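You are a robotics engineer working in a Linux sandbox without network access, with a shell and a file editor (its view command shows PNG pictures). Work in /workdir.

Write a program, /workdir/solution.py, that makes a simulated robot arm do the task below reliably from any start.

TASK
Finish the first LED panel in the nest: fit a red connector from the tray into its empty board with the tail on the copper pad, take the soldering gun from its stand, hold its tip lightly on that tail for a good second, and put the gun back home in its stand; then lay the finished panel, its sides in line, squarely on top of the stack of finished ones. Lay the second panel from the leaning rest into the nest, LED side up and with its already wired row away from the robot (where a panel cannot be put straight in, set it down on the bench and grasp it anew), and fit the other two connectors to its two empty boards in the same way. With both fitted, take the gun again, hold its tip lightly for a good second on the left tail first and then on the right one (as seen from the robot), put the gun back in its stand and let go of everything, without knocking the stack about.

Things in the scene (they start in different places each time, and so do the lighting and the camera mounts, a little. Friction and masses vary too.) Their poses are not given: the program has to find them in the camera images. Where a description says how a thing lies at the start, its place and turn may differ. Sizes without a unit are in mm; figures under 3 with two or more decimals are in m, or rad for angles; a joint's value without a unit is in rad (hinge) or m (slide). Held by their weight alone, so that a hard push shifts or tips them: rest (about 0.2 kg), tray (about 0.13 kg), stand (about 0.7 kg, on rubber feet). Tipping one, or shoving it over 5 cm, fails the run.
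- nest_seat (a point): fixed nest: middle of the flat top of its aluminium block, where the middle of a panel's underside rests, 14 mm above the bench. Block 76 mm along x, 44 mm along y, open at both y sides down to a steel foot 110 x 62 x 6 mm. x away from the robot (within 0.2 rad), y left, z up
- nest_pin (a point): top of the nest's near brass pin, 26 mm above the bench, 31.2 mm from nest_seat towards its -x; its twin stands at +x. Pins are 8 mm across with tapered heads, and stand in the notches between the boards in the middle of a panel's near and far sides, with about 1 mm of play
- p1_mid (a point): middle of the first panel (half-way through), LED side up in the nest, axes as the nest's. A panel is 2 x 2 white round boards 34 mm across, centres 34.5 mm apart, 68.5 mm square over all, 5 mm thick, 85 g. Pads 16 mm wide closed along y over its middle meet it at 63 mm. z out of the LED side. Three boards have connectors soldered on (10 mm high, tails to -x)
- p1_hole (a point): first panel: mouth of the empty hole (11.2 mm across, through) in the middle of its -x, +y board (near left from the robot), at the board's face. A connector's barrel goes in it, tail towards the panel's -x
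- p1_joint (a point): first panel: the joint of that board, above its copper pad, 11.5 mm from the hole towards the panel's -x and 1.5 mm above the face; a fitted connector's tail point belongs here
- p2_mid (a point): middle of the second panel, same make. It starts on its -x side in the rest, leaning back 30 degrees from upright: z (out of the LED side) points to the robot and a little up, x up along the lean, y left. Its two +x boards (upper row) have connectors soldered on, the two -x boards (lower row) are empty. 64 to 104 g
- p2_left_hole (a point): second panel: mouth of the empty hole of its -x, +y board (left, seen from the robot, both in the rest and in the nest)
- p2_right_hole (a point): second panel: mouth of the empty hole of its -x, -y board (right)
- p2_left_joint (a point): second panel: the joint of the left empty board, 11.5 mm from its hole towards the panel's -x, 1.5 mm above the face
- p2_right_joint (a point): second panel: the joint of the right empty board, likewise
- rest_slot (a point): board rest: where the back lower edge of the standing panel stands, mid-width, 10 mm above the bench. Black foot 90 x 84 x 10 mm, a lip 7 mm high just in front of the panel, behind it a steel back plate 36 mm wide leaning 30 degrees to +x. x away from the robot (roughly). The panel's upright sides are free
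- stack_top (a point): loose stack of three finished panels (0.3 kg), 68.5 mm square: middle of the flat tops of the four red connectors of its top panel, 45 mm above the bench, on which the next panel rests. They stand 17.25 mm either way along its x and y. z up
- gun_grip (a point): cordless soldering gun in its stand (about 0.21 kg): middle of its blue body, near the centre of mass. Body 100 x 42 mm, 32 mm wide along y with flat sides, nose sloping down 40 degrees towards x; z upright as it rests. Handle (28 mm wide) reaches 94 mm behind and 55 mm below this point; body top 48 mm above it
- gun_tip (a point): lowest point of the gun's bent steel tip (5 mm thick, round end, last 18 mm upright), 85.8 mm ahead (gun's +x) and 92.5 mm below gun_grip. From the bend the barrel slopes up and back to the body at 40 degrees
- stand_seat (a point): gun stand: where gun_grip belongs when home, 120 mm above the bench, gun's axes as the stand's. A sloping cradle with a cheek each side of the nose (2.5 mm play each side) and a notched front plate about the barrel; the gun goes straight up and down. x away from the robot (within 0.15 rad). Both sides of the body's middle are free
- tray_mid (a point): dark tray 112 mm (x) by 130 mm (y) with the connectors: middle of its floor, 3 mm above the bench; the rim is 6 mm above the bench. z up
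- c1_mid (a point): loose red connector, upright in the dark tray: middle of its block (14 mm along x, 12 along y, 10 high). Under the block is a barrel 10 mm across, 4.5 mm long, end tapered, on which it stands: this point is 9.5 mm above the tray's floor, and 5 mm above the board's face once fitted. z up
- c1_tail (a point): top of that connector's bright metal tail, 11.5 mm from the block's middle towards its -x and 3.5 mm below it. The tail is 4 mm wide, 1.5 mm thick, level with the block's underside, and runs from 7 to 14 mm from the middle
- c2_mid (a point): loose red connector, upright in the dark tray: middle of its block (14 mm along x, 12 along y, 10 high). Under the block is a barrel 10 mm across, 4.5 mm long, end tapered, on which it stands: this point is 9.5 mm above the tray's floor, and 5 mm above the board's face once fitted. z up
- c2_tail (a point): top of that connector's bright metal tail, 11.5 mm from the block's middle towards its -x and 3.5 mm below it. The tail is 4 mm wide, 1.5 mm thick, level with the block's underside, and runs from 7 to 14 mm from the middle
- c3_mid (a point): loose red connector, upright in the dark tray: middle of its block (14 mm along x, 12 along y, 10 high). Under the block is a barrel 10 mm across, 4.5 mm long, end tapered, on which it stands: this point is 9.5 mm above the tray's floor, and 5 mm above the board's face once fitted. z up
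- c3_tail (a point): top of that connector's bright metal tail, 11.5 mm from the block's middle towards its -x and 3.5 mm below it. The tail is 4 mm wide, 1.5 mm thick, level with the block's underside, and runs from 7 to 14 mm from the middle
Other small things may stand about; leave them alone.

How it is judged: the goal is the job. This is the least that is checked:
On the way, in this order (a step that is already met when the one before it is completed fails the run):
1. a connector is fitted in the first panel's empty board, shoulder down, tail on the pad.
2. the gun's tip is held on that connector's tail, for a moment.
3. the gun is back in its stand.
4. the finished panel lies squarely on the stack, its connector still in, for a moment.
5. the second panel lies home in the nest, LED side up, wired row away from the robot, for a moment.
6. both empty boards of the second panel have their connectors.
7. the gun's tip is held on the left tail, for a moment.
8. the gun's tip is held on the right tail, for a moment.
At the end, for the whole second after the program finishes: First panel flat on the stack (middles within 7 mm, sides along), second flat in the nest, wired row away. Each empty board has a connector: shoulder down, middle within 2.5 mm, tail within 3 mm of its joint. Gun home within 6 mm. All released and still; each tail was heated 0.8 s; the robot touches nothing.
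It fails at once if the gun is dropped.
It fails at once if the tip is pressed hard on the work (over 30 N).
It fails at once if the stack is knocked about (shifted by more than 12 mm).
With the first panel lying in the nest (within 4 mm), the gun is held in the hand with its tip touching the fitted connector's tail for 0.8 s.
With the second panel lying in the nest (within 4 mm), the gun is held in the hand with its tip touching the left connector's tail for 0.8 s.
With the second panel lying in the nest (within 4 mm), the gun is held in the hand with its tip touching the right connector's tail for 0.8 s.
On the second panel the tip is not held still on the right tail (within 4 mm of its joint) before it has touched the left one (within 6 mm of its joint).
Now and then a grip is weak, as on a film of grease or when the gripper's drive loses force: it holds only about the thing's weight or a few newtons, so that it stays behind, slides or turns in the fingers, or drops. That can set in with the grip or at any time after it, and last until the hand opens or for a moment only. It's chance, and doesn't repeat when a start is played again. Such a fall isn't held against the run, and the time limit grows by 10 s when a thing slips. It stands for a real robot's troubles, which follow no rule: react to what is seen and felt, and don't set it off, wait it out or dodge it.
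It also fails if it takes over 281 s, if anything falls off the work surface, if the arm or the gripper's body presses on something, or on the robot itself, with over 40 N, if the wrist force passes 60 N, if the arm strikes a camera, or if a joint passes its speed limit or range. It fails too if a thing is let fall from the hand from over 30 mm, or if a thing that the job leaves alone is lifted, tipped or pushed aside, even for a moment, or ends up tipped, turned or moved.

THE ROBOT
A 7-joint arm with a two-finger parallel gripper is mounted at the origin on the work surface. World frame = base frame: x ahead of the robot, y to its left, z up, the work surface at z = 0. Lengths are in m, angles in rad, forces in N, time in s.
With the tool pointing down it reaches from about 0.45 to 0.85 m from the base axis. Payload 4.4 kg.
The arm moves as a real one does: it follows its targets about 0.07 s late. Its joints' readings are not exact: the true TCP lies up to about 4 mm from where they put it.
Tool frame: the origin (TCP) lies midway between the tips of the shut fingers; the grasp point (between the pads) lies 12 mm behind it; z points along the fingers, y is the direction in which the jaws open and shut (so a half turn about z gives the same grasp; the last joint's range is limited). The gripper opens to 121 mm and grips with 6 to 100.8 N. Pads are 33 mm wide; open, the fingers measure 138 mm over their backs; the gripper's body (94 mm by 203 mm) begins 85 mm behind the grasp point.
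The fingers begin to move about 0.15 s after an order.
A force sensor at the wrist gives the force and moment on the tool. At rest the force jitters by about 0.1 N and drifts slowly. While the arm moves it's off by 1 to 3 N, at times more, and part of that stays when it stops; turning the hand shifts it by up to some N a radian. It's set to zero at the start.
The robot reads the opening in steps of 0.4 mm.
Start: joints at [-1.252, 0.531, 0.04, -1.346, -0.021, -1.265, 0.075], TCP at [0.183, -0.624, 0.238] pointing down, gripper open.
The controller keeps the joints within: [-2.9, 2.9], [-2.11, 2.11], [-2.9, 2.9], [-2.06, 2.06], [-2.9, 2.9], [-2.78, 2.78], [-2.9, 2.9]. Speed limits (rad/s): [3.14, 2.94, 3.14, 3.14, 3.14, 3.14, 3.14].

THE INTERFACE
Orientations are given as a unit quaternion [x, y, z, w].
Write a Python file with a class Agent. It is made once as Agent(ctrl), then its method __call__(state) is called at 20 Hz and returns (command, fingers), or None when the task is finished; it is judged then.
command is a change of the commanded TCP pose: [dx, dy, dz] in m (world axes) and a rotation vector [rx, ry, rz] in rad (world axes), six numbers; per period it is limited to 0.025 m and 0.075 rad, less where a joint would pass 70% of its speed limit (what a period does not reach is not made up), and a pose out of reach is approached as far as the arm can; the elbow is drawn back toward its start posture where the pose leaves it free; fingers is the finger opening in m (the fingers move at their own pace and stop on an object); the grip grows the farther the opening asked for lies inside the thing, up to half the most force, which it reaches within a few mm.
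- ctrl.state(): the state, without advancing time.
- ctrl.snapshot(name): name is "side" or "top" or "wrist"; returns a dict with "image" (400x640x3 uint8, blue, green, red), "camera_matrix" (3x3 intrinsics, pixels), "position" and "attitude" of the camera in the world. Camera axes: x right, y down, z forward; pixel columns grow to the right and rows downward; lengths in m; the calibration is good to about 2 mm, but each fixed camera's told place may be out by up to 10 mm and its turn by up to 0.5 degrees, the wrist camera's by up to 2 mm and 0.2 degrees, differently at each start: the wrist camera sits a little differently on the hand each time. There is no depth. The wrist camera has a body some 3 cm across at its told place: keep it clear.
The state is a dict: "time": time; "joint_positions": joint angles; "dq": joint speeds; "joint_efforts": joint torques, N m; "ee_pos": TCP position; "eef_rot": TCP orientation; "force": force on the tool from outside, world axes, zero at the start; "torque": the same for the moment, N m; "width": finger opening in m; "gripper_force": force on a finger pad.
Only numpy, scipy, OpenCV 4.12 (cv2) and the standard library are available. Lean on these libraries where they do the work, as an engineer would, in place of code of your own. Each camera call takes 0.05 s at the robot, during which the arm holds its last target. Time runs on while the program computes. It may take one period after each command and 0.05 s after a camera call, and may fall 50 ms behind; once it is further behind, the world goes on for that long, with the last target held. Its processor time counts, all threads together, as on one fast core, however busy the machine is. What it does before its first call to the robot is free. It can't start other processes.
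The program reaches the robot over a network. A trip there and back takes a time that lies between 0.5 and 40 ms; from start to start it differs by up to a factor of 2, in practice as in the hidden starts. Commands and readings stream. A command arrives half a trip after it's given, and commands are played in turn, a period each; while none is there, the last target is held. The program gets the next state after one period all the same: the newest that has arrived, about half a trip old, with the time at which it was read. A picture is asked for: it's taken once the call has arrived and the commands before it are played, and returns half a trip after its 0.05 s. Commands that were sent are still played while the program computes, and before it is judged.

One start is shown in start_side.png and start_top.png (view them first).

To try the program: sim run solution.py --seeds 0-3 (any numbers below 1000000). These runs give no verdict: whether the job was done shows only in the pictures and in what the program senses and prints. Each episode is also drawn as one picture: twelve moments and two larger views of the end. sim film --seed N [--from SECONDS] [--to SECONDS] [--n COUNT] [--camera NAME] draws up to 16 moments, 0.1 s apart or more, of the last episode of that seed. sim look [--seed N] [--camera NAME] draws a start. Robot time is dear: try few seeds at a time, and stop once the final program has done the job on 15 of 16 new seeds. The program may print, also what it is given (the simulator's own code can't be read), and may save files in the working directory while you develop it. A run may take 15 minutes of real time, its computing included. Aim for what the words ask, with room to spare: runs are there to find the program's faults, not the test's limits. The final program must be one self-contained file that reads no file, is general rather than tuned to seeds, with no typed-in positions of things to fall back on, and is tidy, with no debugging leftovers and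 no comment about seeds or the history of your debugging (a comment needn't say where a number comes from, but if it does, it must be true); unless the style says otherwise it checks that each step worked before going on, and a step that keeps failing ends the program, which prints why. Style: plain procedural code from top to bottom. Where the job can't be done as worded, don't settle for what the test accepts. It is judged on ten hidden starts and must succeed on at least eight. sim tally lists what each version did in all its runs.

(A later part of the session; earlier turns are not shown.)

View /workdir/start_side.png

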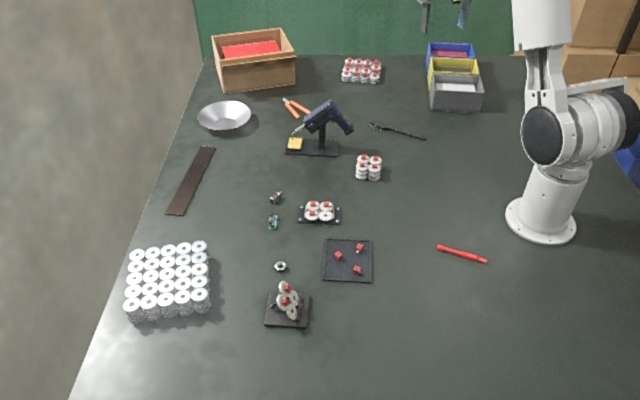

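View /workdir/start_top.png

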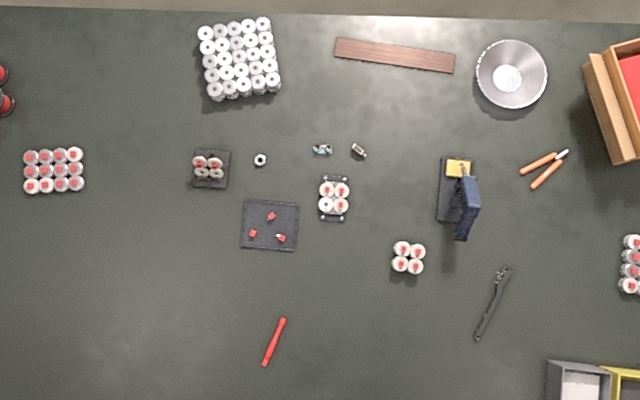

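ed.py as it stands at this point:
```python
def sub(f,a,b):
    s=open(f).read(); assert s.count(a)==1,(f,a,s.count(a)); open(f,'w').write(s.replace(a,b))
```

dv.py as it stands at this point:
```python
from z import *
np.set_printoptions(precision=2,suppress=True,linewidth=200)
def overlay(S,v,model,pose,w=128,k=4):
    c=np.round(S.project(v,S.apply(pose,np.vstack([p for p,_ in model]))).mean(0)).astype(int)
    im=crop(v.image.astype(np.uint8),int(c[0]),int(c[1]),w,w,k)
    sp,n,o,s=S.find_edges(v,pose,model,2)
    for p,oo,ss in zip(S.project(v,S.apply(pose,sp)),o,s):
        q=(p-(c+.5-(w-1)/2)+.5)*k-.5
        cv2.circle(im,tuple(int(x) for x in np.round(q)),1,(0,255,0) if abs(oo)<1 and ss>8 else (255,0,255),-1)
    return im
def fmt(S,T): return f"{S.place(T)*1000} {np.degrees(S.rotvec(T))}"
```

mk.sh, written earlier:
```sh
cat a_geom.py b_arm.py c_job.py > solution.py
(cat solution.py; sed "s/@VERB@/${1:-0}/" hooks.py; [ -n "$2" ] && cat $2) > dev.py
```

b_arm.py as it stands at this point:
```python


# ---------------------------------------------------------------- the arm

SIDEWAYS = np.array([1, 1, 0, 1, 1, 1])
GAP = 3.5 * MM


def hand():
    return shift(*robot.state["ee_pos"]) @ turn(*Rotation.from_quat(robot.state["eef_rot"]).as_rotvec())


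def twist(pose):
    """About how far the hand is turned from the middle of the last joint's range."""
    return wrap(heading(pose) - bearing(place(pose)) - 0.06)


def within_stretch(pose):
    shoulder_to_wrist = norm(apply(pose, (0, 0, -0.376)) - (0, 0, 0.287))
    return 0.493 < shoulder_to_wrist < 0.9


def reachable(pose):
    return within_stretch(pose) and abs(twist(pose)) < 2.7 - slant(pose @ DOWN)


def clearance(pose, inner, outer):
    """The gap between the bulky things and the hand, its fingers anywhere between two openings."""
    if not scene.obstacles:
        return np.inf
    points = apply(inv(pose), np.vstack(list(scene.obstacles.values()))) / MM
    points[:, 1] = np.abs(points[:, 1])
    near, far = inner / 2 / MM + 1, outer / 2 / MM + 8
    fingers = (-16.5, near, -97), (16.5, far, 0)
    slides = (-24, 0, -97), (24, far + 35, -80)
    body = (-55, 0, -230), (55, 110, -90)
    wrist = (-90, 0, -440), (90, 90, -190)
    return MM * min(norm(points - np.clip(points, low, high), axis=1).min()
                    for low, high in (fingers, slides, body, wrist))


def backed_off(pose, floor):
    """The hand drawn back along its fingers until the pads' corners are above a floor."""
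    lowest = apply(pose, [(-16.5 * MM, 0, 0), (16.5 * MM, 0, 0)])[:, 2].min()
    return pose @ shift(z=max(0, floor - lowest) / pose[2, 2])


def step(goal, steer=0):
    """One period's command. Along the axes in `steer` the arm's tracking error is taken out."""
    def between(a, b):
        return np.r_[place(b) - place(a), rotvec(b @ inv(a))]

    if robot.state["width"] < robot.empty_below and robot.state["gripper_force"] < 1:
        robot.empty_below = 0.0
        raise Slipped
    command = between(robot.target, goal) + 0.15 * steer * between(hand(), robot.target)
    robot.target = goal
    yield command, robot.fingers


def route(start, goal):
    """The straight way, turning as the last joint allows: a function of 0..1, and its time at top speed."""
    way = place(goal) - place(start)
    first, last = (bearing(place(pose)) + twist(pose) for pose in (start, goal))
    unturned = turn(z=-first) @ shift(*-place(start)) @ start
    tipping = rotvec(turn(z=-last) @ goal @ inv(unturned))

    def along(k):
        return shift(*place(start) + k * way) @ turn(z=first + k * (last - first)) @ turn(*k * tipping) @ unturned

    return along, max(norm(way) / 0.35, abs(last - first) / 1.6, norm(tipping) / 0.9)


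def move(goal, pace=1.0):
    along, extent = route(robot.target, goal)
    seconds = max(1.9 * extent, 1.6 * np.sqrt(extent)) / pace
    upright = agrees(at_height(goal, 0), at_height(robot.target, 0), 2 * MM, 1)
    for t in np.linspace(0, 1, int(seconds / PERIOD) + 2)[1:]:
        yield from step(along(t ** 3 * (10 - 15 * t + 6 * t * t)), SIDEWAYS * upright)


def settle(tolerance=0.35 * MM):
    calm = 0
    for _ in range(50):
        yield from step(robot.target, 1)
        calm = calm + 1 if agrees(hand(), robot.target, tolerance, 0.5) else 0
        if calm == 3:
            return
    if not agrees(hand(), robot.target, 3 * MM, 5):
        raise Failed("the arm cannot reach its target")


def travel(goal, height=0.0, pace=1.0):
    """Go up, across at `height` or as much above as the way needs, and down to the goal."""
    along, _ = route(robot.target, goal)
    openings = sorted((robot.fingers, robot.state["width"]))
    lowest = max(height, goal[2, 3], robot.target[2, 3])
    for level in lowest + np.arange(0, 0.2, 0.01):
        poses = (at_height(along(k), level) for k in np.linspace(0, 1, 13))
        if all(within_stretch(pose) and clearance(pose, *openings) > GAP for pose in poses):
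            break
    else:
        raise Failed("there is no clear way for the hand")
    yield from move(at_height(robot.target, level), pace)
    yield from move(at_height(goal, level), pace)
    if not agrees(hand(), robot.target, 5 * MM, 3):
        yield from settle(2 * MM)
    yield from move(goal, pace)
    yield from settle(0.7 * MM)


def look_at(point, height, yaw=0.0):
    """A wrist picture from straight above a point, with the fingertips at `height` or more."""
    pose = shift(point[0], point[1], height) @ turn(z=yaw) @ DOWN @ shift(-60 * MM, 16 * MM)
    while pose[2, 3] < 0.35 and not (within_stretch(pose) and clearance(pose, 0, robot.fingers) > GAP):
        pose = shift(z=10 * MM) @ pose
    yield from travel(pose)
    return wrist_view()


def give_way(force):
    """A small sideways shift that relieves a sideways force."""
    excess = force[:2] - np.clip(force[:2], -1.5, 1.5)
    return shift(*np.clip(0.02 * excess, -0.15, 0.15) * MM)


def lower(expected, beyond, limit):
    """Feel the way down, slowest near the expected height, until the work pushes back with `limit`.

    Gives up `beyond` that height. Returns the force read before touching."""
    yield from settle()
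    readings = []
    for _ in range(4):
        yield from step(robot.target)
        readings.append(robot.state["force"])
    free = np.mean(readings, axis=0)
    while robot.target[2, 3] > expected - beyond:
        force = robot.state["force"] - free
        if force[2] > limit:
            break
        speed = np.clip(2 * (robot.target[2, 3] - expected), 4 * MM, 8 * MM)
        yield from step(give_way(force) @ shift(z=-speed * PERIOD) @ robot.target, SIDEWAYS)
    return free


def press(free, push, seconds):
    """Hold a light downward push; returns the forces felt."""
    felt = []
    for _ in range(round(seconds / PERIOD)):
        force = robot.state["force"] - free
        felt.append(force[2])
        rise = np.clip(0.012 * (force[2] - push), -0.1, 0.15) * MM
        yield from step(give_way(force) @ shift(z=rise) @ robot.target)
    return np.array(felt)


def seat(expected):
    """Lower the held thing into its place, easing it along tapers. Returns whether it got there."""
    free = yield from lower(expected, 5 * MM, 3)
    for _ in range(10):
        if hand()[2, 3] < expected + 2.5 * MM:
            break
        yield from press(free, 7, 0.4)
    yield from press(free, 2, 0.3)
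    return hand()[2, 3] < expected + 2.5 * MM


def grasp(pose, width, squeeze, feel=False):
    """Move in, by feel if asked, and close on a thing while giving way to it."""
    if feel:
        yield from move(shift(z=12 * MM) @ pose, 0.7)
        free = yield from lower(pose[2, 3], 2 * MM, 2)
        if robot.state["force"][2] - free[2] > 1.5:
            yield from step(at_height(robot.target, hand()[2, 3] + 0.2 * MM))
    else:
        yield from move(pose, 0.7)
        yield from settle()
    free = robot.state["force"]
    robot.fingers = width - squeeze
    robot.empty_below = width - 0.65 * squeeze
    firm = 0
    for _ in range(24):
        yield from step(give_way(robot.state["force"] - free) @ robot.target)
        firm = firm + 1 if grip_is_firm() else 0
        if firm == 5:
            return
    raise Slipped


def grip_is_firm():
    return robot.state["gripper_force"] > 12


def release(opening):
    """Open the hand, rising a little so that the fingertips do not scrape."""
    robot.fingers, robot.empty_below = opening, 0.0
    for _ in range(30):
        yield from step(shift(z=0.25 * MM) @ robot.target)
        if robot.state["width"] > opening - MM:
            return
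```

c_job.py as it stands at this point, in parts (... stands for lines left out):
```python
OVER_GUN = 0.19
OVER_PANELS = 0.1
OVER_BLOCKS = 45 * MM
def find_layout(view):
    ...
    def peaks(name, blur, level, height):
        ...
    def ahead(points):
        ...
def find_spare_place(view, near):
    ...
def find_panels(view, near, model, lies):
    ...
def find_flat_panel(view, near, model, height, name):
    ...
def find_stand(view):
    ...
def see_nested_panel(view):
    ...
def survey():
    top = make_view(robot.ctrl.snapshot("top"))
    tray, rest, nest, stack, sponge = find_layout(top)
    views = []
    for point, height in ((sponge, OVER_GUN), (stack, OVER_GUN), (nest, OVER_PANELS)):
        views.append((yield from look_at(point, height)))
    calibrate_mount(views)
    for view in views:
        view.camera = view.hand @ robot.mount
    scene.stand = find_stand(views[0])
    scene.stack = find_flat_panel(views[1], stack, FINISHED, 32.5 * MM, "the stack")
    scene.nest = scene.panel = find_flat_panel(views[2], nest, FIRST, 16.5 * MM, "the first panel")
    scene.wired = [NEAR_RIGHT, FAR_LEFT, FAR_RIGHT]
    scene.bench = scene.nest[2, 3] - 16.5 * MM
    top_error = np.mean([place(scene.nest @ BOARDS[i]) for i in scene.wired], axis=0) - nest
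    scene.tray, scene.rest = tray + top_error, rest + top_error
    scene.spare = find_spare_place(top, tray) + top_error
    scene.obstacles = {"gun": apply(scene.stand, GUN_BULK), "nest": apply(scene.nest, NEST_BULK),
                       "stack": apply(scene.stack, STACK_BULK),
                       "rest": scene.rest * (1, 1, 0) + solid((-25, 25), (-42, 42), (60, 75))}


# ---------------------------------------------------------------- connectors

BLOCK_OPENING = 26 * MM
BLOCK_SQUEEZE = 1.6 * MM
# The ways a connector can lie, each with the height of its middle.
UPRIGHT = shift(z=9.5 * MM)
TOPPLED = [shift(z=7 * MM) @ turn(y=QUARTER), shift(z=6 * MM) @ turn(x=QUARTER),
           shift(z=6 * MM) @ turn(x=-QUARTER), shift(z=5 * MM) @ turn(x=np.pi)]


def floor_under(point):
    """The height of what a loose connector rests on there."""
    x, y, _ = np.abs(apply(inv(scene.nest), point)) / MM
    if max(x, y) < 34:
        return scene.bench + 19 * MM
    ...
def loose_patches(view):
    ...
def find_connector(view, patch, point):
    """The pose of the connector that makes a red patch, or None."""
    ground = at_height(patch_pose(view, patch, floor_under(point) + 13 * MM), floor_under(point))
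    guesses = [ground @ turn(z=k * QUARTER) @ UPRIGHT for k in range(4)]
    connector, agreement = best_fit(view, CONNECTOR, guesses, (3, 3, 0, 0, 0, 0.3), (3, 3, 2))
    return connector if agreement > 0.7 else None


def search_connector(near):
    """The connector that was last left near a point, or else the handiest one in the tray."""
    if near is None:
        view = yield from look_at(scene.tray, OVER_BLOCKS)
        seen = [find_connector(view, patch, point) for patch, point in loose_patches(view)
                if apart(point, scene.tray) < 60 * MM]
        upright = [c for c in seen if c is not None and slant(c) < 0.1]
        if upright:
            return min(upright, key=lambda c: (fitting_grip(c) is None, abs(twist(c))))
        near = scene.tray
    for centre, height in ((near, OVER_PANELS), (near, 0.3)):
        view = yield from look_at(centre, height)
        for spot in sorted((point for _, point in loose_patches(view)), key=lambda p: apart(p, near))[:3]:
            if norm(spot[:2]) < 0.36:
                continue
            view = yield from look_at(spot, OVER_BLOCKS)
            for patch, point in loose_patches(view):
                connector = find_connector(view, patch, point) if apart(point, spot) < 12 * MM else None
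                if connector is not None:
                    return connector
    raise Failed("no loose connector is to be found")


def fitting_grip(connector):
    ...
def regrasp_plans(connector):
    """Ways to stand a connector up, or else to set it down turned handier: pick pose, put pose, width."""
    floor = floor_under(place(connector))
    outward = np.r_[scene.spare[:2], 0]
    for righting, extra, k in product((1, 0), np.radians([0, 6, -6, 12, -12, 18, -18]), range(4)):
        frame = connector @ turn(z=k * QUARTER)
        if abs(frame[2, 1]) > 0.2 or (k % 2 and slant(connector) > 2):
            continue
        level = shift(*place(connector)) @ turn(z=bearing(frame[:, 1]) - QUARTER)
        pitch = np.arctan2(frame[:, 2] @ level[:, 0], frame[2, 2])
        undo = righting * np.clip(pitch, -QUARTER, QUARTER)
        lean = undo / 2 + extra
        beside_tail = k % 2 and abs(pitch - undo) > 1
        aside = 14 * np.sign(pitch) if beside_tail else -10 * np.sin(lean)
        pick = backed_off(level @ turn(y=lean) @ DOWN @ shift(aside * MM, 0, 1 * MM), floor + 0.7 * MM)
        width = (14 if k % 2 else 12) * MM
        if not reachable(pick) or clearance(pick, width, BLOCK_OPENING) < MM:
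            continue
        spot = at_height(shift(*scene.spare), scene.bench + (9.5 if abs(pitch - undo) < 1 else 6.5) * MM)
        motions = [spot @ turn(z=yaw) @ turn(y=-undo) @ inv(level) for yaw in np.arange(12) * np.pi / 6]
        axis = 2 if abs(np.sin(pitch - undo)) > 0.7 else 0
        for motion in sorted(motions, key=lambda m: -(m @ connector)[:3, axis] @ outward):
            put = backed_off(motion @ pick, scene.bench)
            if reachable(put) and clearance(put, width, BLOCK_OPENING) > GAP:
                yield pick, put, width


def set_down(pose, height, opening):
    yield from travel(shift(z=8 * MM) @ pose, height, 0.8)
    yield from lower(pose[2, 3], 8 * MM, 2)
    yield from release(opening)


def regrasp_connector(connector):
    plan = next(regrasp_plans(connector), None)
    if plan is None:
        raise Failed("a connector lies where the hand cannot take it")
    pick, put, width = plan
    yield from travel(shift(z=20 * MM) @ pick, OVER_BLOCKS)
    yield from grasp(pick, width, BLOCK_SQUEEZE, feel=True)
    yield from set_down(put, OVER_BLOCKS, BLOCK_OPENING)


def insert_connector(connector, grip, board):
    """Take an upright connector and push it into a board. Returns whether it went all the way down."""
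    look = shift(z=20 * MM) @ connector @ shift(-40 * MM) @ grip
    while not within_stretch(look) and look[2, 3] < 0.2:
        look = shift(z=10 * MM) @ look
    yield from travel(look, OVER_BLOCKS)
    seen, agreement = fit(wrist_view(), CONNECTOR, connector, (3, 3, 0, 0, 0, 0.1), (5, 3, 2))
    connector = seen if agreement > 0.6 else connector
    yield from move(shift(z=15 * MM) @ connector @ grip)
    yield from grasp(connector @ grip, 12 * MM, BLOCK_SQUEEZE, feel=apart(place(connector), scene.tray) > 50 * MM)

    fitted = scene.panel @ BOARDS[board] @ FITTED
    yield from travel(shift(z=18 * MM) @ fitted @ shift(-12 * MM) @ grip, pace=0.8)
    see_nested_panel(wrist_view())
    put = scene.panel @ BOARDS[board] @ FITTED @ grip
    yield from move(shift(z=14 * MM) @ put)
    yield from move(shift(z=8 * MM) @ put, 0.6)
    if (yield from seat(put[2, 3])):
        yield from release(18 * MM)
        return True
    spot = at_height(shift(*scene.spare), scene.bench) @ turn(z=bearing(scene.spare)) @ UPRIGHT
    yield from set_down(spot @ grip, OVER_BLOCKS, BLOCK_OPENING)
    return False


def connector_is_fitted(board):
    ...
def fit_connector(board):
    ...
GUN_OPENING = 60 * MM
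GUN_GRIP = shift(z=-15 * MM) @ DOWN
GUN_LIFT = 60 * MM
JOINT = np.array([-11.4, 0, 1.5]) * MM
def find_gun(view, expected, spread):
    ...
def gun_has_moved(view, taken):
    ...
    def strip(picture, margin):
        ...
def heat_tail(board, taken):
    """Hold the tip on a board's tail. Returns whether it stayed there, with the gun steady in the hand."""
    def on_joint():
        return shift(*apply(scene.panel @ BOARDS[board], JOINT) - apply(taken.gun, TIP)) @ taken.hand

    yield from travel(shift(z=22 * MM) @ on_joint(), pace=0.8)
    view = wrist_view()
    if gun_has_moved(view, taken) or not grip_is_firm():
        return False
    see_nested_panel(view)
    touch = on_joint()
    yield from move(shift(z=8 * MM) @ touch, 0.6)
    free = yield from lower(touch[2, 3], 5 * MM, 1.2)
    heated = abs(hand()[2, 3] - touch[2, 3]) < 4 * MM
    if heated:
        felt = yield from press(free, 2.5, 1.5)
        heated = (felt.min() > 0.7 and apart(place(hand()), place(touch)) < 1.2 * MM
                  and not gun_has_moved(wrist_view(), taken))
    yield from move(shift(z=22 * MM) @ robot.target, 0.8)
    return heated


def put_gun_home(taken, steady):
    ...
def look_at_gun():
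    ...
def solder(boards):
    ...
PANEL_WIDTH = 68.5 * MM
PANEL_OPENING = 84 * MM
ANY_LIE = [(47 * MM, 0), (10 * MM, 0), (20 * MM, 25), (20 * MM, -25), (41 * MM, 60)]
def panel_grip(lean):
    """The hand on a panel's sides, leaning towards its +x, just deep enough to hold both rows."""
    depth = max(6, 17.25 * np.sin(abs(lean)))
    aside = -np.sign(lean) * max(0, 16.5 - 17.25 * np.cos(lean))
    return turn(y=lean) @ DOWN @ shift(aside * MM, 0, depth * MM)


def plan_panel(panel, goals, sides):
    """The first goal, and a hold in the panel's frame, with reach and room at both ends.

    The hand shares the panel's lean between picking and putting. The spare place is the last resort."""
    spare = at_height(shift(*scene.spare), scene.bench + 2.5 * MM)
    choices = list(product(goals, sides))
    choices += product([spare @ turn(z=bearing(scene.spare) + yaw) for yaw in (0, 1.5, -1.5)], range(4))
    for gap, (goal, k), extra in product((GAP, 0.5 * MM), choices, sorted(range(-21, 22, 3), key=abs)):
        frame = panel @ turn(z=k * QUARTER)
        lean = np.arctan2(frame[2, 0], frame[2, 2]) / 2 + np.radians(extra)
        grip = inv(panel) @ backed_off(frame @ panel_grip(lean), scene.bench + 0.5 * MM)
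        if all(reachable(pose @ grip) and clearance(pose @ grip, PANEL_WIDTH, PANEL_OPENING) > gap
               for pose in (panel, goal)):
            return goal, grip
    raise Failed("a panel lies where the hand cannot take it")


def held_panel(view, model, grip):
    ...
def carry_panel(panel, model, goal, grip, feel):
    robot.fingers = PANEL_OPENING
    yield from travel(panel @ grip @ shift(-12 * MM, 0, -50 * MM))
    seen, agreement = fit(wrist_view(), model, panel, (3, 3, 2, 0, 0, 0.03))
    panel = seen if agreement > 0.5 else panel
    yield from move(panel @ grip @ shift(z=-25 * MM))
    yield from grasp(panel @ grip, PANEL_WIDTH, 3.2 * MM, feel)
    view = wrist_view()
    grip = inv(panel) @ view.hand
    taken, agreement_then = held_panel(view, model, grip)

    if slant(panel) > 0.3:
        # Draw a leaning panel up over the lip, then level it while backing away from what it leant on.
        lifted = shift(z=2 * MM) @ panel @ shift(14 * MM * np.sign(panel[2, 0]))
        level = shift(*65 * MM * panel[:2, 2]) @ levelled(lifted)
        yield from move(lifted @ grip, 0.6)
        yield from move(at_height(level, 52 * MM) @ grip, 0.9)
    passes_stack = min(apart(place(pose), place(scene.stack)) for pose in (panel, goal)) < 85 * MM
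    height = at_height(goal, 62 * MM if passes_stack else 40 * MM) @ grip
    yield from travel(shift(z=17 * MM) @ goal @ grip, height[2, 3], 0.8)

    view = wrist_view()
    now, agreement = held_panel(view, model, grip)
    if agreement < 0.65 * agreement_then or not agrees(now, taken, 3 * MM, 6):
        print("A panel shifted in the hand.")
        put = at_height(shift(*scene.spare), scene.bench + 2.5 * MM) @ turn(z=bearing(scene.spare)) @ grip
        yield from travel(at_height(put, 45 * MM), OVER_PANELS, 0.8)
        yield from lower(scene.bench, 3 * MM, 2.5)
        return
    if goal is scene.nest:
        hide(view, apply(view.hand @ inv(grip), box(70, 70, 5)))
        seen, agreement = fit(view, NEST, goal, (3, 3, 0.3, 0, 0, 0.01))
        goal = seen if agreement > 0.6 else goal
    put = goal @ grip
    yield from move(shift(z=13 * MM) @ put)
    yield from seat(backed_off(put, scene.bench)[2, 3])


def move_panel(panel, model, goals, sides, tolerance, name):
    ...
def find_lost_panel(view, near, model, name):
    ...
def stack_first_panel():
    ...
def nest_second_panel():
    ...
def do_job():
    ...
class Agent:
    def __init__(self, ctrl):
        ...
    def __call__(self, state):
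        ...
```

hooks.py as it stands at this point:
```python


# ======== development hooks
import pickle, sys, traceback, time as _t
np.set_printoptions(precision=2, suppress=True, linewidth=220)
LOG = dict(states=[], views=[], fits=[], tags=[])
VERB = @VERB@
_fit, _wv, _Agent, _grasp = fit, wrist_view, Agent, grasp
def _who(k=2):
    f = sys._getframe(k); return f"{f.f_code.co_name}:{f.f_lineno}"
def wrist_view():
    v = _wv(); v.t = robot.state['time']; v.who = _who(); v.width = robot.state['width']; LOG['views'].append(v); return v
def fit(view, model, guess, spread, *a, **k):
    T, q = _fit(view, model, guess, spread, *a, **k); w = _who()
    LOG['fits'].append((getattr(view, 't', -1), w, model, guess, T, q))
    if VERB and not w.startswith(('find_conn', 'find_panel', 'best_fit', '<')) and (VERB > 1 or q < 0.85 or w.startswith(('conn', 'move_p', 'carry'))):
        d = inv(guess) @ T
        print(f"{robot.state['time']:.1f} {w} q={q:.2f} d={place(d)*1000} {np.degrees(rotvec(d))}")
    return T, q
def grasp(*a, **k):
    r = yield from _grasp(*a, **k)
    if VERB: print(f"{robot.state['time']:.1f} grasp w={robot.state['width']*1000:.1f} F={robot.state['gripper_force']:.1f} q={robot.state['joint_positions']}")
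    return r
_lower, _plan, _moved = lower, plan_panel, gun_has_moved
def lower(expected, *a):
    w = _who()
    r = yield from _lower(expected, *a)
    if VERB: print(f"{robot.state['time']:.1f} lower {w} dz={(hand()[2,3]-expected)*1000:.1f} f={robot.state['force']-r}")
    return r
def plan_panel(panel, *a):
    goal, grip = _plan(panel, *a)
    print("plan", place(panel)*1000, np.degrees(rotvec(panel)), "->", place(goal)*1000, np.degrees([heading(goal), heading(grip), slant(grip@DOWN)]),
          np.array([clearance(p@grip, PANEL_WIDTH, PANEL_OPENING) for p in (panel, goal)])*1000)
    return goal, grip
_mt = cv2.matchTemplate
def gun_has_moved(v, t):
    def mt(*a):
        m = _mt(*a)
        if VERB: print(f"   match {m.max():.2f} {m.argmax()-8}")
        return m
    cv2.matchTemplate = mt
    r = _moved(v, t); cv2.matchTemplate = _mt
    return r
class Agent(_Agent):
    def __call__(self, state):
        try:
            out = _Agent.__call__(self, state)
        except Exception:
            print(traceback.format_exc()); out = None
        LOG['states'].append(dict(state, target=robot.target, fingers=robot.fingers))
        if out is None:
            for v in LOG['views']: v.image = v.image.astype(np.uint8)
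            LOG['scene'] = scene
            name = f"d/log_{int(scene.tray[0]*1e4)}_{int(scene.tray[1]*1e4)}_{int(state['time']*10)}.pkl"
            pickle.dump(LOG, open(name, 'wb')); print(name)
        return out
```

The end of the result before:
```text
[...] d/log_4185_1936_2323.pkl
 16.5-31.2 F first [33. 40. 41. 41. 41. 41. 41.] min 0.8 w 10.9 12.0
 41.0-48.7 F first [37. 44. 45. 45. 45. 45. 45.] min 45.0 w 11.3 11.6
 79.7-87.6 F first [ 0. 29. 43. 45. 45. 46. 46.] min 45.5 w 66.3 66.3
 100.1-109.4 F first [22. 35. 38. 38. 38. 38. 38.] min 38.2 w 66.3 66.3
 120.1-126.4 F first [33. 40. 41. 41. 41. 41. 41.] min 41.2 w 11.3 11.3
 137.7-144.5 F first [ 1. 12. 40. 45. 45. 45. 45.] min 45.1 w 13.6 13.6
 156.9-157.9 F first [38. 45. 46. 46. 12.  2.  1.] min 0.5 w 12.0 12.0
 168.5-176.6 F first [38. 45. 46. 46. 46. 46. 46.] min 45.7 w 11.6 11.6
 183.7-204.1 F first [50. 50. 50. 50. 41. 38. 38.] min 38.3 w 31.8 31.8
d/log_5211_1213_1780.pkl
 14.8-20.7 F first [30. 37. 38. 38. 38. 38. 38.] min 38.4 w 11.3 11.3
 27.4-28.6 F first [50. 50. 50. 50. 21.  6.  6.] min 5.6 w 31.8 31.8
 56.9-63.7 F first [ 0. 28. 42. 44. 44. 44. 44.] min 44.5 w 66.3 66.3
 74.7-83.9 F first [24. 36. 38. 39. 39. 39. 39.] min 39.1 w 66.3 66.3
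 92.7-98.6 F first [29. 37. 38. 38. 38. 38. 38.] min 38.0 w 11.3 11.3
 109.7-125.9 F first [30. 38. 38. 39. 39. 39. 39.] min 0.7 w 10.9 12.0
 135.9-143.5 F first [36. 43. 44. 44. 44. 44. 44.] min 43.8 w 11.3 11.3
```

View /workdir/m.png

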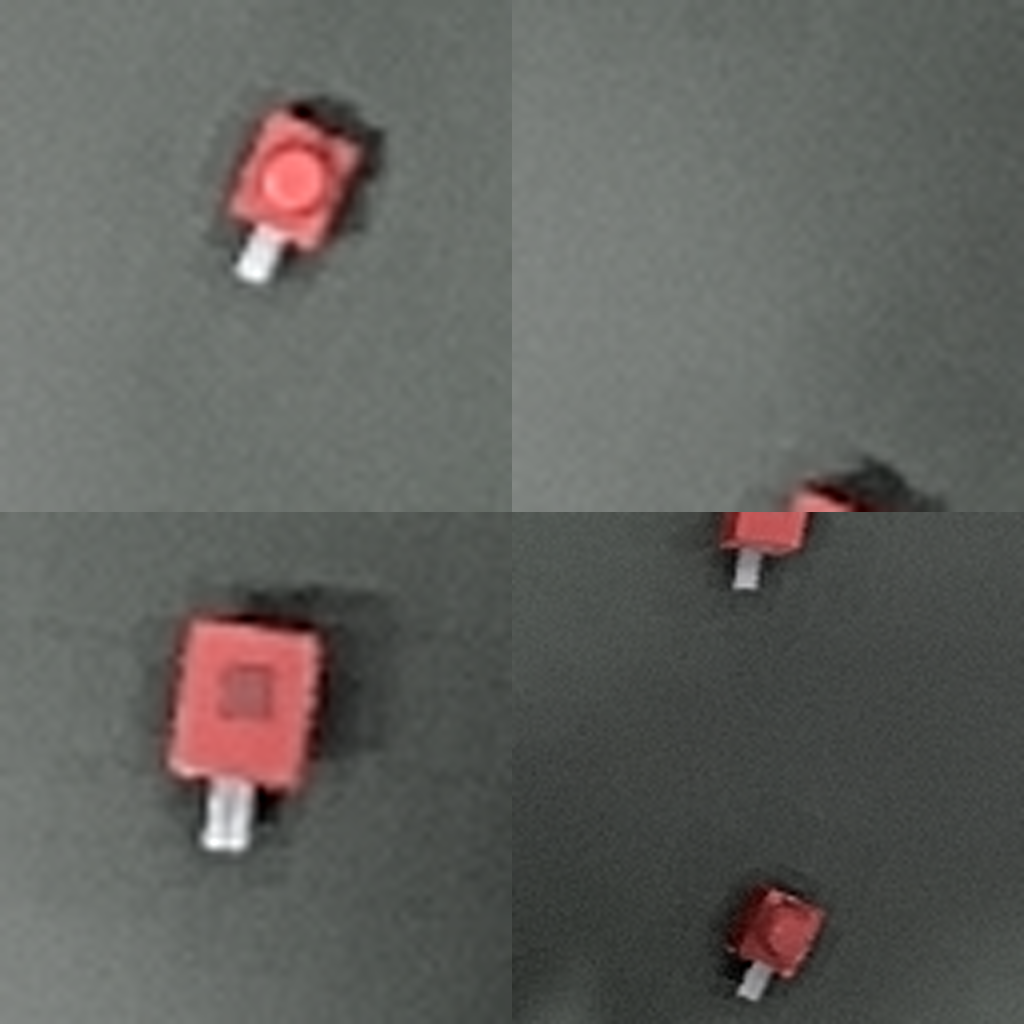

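```bash
cd /workdir; python3 - <<'E'
from ed import sub
s=open('b_arm.py').read()
a=s.index('def give_way(force):'); b=s.index('def grip_is_firm')
s=s[:a]+'''def felt():
    """The force on the hand since the sensor was last read free of contact."""
    return robot.state["force"] - robot.free


def read_free_force():
    readings = []
    for _ in range(4):
        yield from step(robot.target)
        readings.append(robot.state["force"])
    robot.free = np.mean(readings, axis=0)


def give_way():
    """A small sideways shift that relieves a sideways force."""
    excess = felt()[:2] - np.clip(felt()[:2], -1.5, 1.5)
    return shift(*np.clip(0.02 * excess, -0.15, 0.15) * MM)


def bear_down(push):
    """A small shift up or down that brings the downward push towards `push`."""
    return shift(z=np.clip(0.012 * (felt()[2] - push), -0.1, 0.15) * MM)


def lower(expected, beyond, limit):
    """Feel the way down, slowest near the expected height, until the work pushes back with `limit`.

    Gives up `beyond` that height."""
    yield from settle()
    yield from read_free_force()
    while robot.target[2, 3] > expected - beyond and felt()[2] < limit:
        speed = np.clip(2 * (robot.target[2, 3] - expected), 4 * MM, 8 * MM)
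        yield from step(give_way() @ shift(z=-speed * PERIOD) @ robot.target, SIDEWAYS)


def press(push, seconds):
    """Hold a light downward push; returns the least that was felt."""
    least = np.inf
    for _ in range(round(seconds / PERIOD)):
        least = min(least, felt()[2])
        yield from step(give_way() @ bear_down(push) @ robot.target)
    return least


def seat(expected):
    """Lower the held thing into its place, easing it along tapers. Returns whether it got there."""
    yield from lower(expected, 5 * MM, 3)
    for _ in range(5):
        if hand()[2, 3] < expected + 2.5 * MM:
            break
        yield from press(7, 0.3)
        if felt()[2] < 2:
            yield from lower(expected, 5 * MM, 3)
    yield from press(2, 0.3)
    return hand()[2, 3] < expected + 2.5 * MM


def grasp(pose, width, squeeze, feel=False):
    """Move in, by feel if asked, and close on a thing while giving way to it."""
    if feel:
        yield from move(shift(z=10 * MM) @ pose, 0.7)
        yield from lower(pose[2, 3], 0, 2)
        if felt()[2] > 1.5:
            yield from step(at_height(robot.target, hand()[2, 3] + 0.2 * MM))
    else:
        yield from move(pose, 0.7)
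        yield from settle()
        robot.free = robot.state["force"]
    robot.fingers = width - squeeze
    robot.empty_below = width - 0.65 * squeeze
    firm = 0
    for _ in range(24):
        yield from step(give_way() @ robot.target)
        firm = firm + 1 if grip_is_firm() else 0
        if firm == 5:
            return
    raise Slipped


'''+s[b:]
open('b_arm.py','w').write(s)
f='c_job.py'
sub(f,'''TOPPLED = [shift(z=7 * MM) @ turn(y=QUARTER), shift(z=6 * MM) @ turn(x=QUARTER),
           shift(z=6 * MM) @ turn(x=-QUARTER), shift(z=5 * MM) @ turn(x=np.pi)]
''','''TOPPLED = [shift(z=5 * MM) @ turn(x=np.pi), shift(z=6 * MM) @ turn(x=QUARTER), shift(z=7 * MM) @ turn(y=QUARTER)]
''')
sub('a_geom.py','PADS = [','''SILHOUETTE = [(np.vstack([BLOCK, disc(8, -9.5)]), "red")]
PADS = [''')
sub(f,'''    return connector if agreement > 0.7 else None
''','''    spots = np.array([[(x, y, 0) for y in (-1, 0, 1)] for x in (0, -5.5)]) * MM
    on_mark, off_mark = sample(view.image, project(view, apply(connector @ MARK, spots)))[..., 2].mean(1)
    if agreement > 0.7 and on_mark < 0.94 * off_mark:
        return connector
    guesses = [ground @ turn(z=k * np.pi / 6) @ lie @ shift(z=1.5 * MM) for lie in TOPPLED for k in range(12)]
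    connector, agreement = best_fit(view, SILHOUETTE, guesses, (2, 2, 2, 0.03, 0.03, 0.03), (3, 3, 2))
    return connector if agreement > 0.7 else None
''')
sub(f,'''    guesses = [ground @ turn(z=k * np.pi / 6) @ lie @ shift(z=1.5 * MM) for lie in TOPPLED for k in range(12)]
    connector, agreement = best_fit(view, SILHOUETTE, guesses, (2, 2, 2, 0.03, 0.03, 0.03), (3, 3, 2))
    return connector if agreement > 0.7 else None
''','''    guesses = [ground @ turn(z=k * np.pi / 4) for k in range(8)]
    fits = [best_fit(view, [(apply(lie, BLOCK_AND_BARREL), "red")], guesses, (3, 3, 0, 0, 0, 0.3), (4, 3, 2, 2))
            for lie in TOPPLED]
    best = np.argmax([agreement for _, agreement in fits])
    return fits[best][0] @ TOPPLED[best] if fits[best][1] > 0.7 else None
''')
sub('a_geom.py','SILHOUETTE = [(np.vstack([BLOCK, disc(8, -9.5)]), "red")]','BLOCK_AND_BARREL = np.vstack([BLOCK, disc(8, -9.5)])')
s=open(f).read()
a=s.index('    for centre, height in ((near, OVER_PANELS)'); b=s.index('    raise Failed("no loose connector')
s=s[:a]+'''    for height, within in ((OVER_BLOCKS, 50 * MM), (0.25, 0.25)):
        view = yield from look_at(near, height)
        spots = [point for _, point in loose_patches(view) if apart(point, near) < within]
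        for spot in sorted(spots, key=lambda p: apart(p, near)):
            if height > OVER_BLOCKS or apart(spot, place(view.camera)) > 18 * MM:
                view = yield from look_at(spot, OVER_BLOCKS)
            for patch, point in loose_patches(view):
                connector = find_connector(view, patch, point) if apart(point, spot) < 12 * MM else None
                if connector is not None:
                    return connector
'''+s[b:]
open(f,'w').write(s)
sub(f,'''def insert_connector(connector, grip, board):
    """Take an upright connector and push it into a board. Returns whether it went all the way down."""
''','''def feel_for_hole():
    """Slide a connector that has shifted in the fingers to and fro; in its hole it is stopped both ways."""
    start, stops = robot.target, []
    for way in (-levelled(start)[:3, 0], levelled(start)[:3, 0]):
        while (place(robot.target) - place(start)) @ way < 6 * MM:
            if -felt() @ way > 4 + abs(felt()[2]):
                stops.append(place(hand()))
                break
            down = bear_down(2.5) if felt()[2] > 0.8 else shift(z=-0.2 * MM)
            yield from step(shift(*0.15 * MM * way) @ down @ robot.target)
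    if len(stops) == 2:
        yield from move(shift(*(np.mean(stops, axis=0) - place(robot.target))[:2]) @ robot.target)
        yield from press(5, 0.6)
    return len(stops) == 2


def insert_connector(connector, grip, board):
    """Take an upright connector and push it into a board; if it will not go in, set it aside."""
''')
sub(f,'''    if (yield from seat(put[2, 3])):
        yield from release(18 * MM)
        return True
    spot = at_height(shift(*scene.spare), scene.bench) @ turn(z=bearing(scene.spare)) @ UPRIGHT
    yield from set_down(spot @ grip, OVER_BLOCKS, BLOCK_OPENING)
    return False
''','''    if (yield from seat(put[2, 3])) or (yield from feel_for_hole()):
        yield from release(18 * MM)
    else:
        yield from set_down(scene.spare @ UPRIGHT @ grip)
''')
sub(f,'''    yield from move(shift(z=14 * MM) @ put)
    yield from move(shift(z=8 * MM) @ put, 0.6)
''','''    yield from move(shift(z=17 * MM) @ put)
    yield from move(shift(z=11 * MM) @ put, 0.6)
''')
sub(f,'shift(z=18 * MM) @ fitted @ shift(-12 * MM)','shift(z=20 * MM) @ fitted @ shift(-12 * MM)')
sub(f,'''def set_down(pose, height, opening):
    yield from travel(shift(z=8 * MM) @ pose, height, 0.8)
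    yield from lower(pose[2, 3], 8 * MM, 2)
    yield from release(opening)
''','''def set_down(pose):
    yield from travel(shift(z=9 * MM) @ pose, OVER_BLOCKS, 0.8)
    yield from lower(pose[2, 3], 8 * MM, 2)
    yield from release(BLOCK_OPENING)
''')
sub(f,'set_down(put, OVER_BLOCKS, BLOCK_OPENING)','set_down(put)')
sub(f,'''    scene.spare = find_spare_place(top, tray) + top_error
''','''    spare = find_spare_place(top, tray) + top_error
    scene.spare = shift(spare[0], spare[1], scene.bench) @ turn(z=bearing(spare))
''')
sub(f,'    outward = np.r_[scene.spare[:2], 0]\n','    outward = scene.spare[:3, 0]\n')
sub(f,'at_height(shift(*scene.spare), scene.bench + (9.5 if abs(pitch - undo) < 1 else 6.5) * MM)','scene.spare @ shift(z=(9.5 if abs(pitch - undo) < 1 else 6.5) * MM)')
sub(f,'''    spare = at_height(shift(*scene.spare), scene.bench + 2.5 * MM)
''','')
sub(f,'spare @ turn(z=bearing(scene.spare) + yaw)','scene.spare @ shift(z=2.5 * MM) @ turn(z=yaw)')
sub(f,'''        put = at_height(shift(*scene.spare), scene.bench + 2.5 * MM) @ turn(z=bearing(scene.spare)) @ grip
        yield from travel(at_height(put, 45 * MM), OVER_PANELS, 0.8)
''','''        yield from travel(at_height(scene.spare @ grip, 45 * MM), 65 * MM, 0.8)
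''')
sub(f,'''    free = yield from lower(touch[2, 3], 5 * MM, 1.2)''','''    yield from lower(touch[2, 3], 5 * MM, 1.2)''')
sub(f,'''        felt = yield from press(free, 2.5, 1.5)
        heated = (felt.min() > 0.7''','''        least = yield from press(2.5, 1.5)
        heated = (least > 0.7''')
sub(f,'''    depth = max(6, 17.25 * np.sin(abs(lean)))
    aside = -np.sign(lean) * max(0, 16.5 - 17.25 * np.cos(lean))
    return turn(y=lean) @ DOWN @ shift(aside * MM, 0, depth * MM)
''','''    return turn(y=lean) @ DOWN @ shift(z=max(7.5, 17.25 * np.sin(abs(lean)) - 1) * MM)
''')
sub(f,'yield from grasp(panel @ grip, PANEL_WIDTH, 3.2 * MM, feel)','yield from grasp(shift(z=-1.5 * MM * feel) @ panel @ grip, PANEL_WIDTH, 3.2 * MM, feel)')
sub('hooks.py',"f={robot.state['force']-r}","f={felt()}")
E
cat > x_lie.py <<'E'
# lay the connectors down in other attitudes, then let the program stand them up again
def lay_down(c, odd, sign, tip):
    for k, a, yaw in product((odd, odd + 2), (.78, -.78), np.arange(12) * .52 + 1):
        if not odd and (a > 0) != ((k == 0) == (sign > 0)): continue
        base = c @ turn(z=k * QUARTER)
        g = turn(y=a) @ DOWN @ shift(-7 * MM * np.sign(a) * (1 + .5 * odd), 0, -2 * MM)
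        put = shift(*place(scene.spare)[:2], 14 * MM) @ turn(z=yaw) @ turn(y=-tip * np.sign(a)) @ g
        if all(reachable(p) and clearance(p, 0, .03) > GAP for p in (base @ g, put)): break
    else:
        print("no plan"); return False
    yield from travel(shift(z=25 * MM) @ base @ g, .06)
    yield from grasp(base @ g, (14 if odd else 12) * MM, 1.6 * MM)
    yield from set_down(put)
    return True
def do_job():
    robot.target = hand()
    robot.mount = robot.told_mount = inv(hand()) @ make_view(robot.ctrl.snapshot("wrist")).camera
    yield from survey()
    robot.fingers = 26 * MM
    odd, sign = @CASE@
    c = yield from search_connector(None)
    g = fitting_grip(c)
    yield from travel(shift(z=20 * MM) @ c @ g, .05); yield from grasp(c @ g, 12 * MM, 1.6 * MM)
    yield from set_down(scene.spare @ turn(z=1.5 if odd or sign < 0 else 0) @ UPRIGHT @ g)
    c = yield from search_connector(place(scene.spare))
    yield from lay_down(c, odd, sign, QUARTER)
    for i in range(5):
        c = yield from search_connector(place(robot.target))
        print(f"{robot.state['time']:.1f} SEEN", place(c) * 1000, c[2, :3])
        if fitting_grip(c) is not None: return
        try: yield from regrasp_connector(c)
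        except Slipped:
            print("slipped"); yield from release(BLOCK_OPENING)
E
sh mk.sh 1 x_lie.py; sed -i 's/@CASE@/[(0, 1), (0, -1), (1, 1)][int(np.argmin(abs(scene.stack[0, 3] - np.array([.418, .453, .476]))))]/' dev.py;  sim run dev.py --seeds 0,25,34 > out.txt; cat out.txt; cat > lk.py <<'E'
from dv import *
import re
ims=[]
for f in re.findall(r'd/log\S+',open('out.txt').read()):
    L=pickle.load(open(f,'rb'))
    for v in L['views'][5:]:
        im=crop(v.image,317,135,64,64,4); cv2.putText(im,f'{f[6:10]} {v.t:.1f}',(3,14),0,.45,(0,255,255),1); ims.append(im)
cv2.imwrite('m.png',grid(ims,5))
E
python3 lk.py
```

View /workdir/m.png

```text
seed 0: ran (31.52 s, 0.18 s of it while the program computed)
  peaks (forces smoothed over 0.04 s; joint_speed as a share of its limit): {'wrist_N': 5.57, 'joint_speed': 0.35}
  printed:
    8.4 calibrate_mount:314 q=0.83 d=[-0.56  0.8  -0.53] [0. 0. 0.]
    15.3 grasp w=11.3 F=38.2 q=[ 0.46  0.65 -0.28 -1.91  0.29 -0.61  1.03]
    21.9 lower set_down:752 dz=-0.4 f=[-1.02 -0.3   5.72]
    no plan
    30.2 SEEN [379.38 362.52   9.01] [0. 0. 1.]
    d/log_5109_1372_301.pkl
seed 25: ran (29.01 s, 0.18 s of it while the program computed)
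  peaks (forces smoothed over 0.04 s; joint_speed as a share of its limit): {'wrist_N': 5.62, 'joint_speed': 0.5}
  printed:
    18.2 grasp w=11.3 F=37.5 q=[ 0.51  0.58 -0.02 -2.    0.1  -0.6  -2.2 ]
    23.6 lower set_down:752 dz=-0.2 f=[-0.32  0.    3.24]
    Traceback (most recent call last):
      File "/workdir/dev.py", line 1127, in __call__
        out = _Agent.__call__(self, state)
      File "/workdir/dev.py", line 1080, in __call__
        return next(self.job, None)
      File "/workdir/dev.py", line 1162, in do_job
        yield from lay_down(c, odd, sign, QUARTER)
      File "/workdir/dev.py", line 1147, in lay_down
        yield from travel(shift(z=25 * MM) @ base @ g, .06)
      File "/workdir/dev.py", line 420, in travel
        raise Failed("there is no clear way for the hand")
    program.Failed: there is no clear way for the hand
    
    d/log_4113_1980_276.pkl
seed 34: ran (40.56 s, 0.24 s of it while the program computed)
  peaks (forces smoothed over 0.04 s; joint_speed as a share of its limit): {'wrist_N': 5.09, 'joint_speed': 0.68}
  printed:
    15.0 grasp w=11.3 F=39.2 q=[ 0.37  0.65 -0.2  -1.9   0.21 -0.62  0.74]
    23.1 lower set_down:752 dz=-0.4 f=[-0.56 -0.3   5.71]
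    31.4 grasp w=12.8 F=24.1 q=[ 0.6   1.09  0.1  -1.1   0.   -1.73  0.13]
    38.9 lower set_down:752 dz=2.7 f=[ 0.15 -0.88  2.68]
    Traceback (most recent call last):
      File "/workdir/dev.py", line 1127, in __call__
        out = _Agent.__call__(self, state)
      File "/workdir/dev.py", line 1080, in __call__
        return next(self.job, None)
      File "/workdir/dev.py", line 1164, in do_job
        c = yield from search_connector(place(robot.target))
            ^^^^^^^^^^^^^^^^^^^^^^^^^^^^^^^^^^^^^^^^^^^^^^^^
      File "/workdir/dev.py", line 697, in search_connector
        view = yield from look_at(near, height)
               ^^^^^^^^^^^^^^^^^^^^^^^^^^^^^^^^
      File "/workdir/dev.py", line 434, in look_at
        yield from travel(pose)
      File "/workdir/dev.py", line 420, in travel
        raise Failed("there is no clear way for the hand")
    program.Failed: there is no clear way for the hand
    
    d/log_5211_1213_392.pkl
seed 0 drawn, picture: /workdir/pics/film_23_0.png
seed 25 drawn, picture: /workdir/pics/film_23_25.png
seed 34 drawn, picture: /workdir/pics/film_23_34.png
3 run
```

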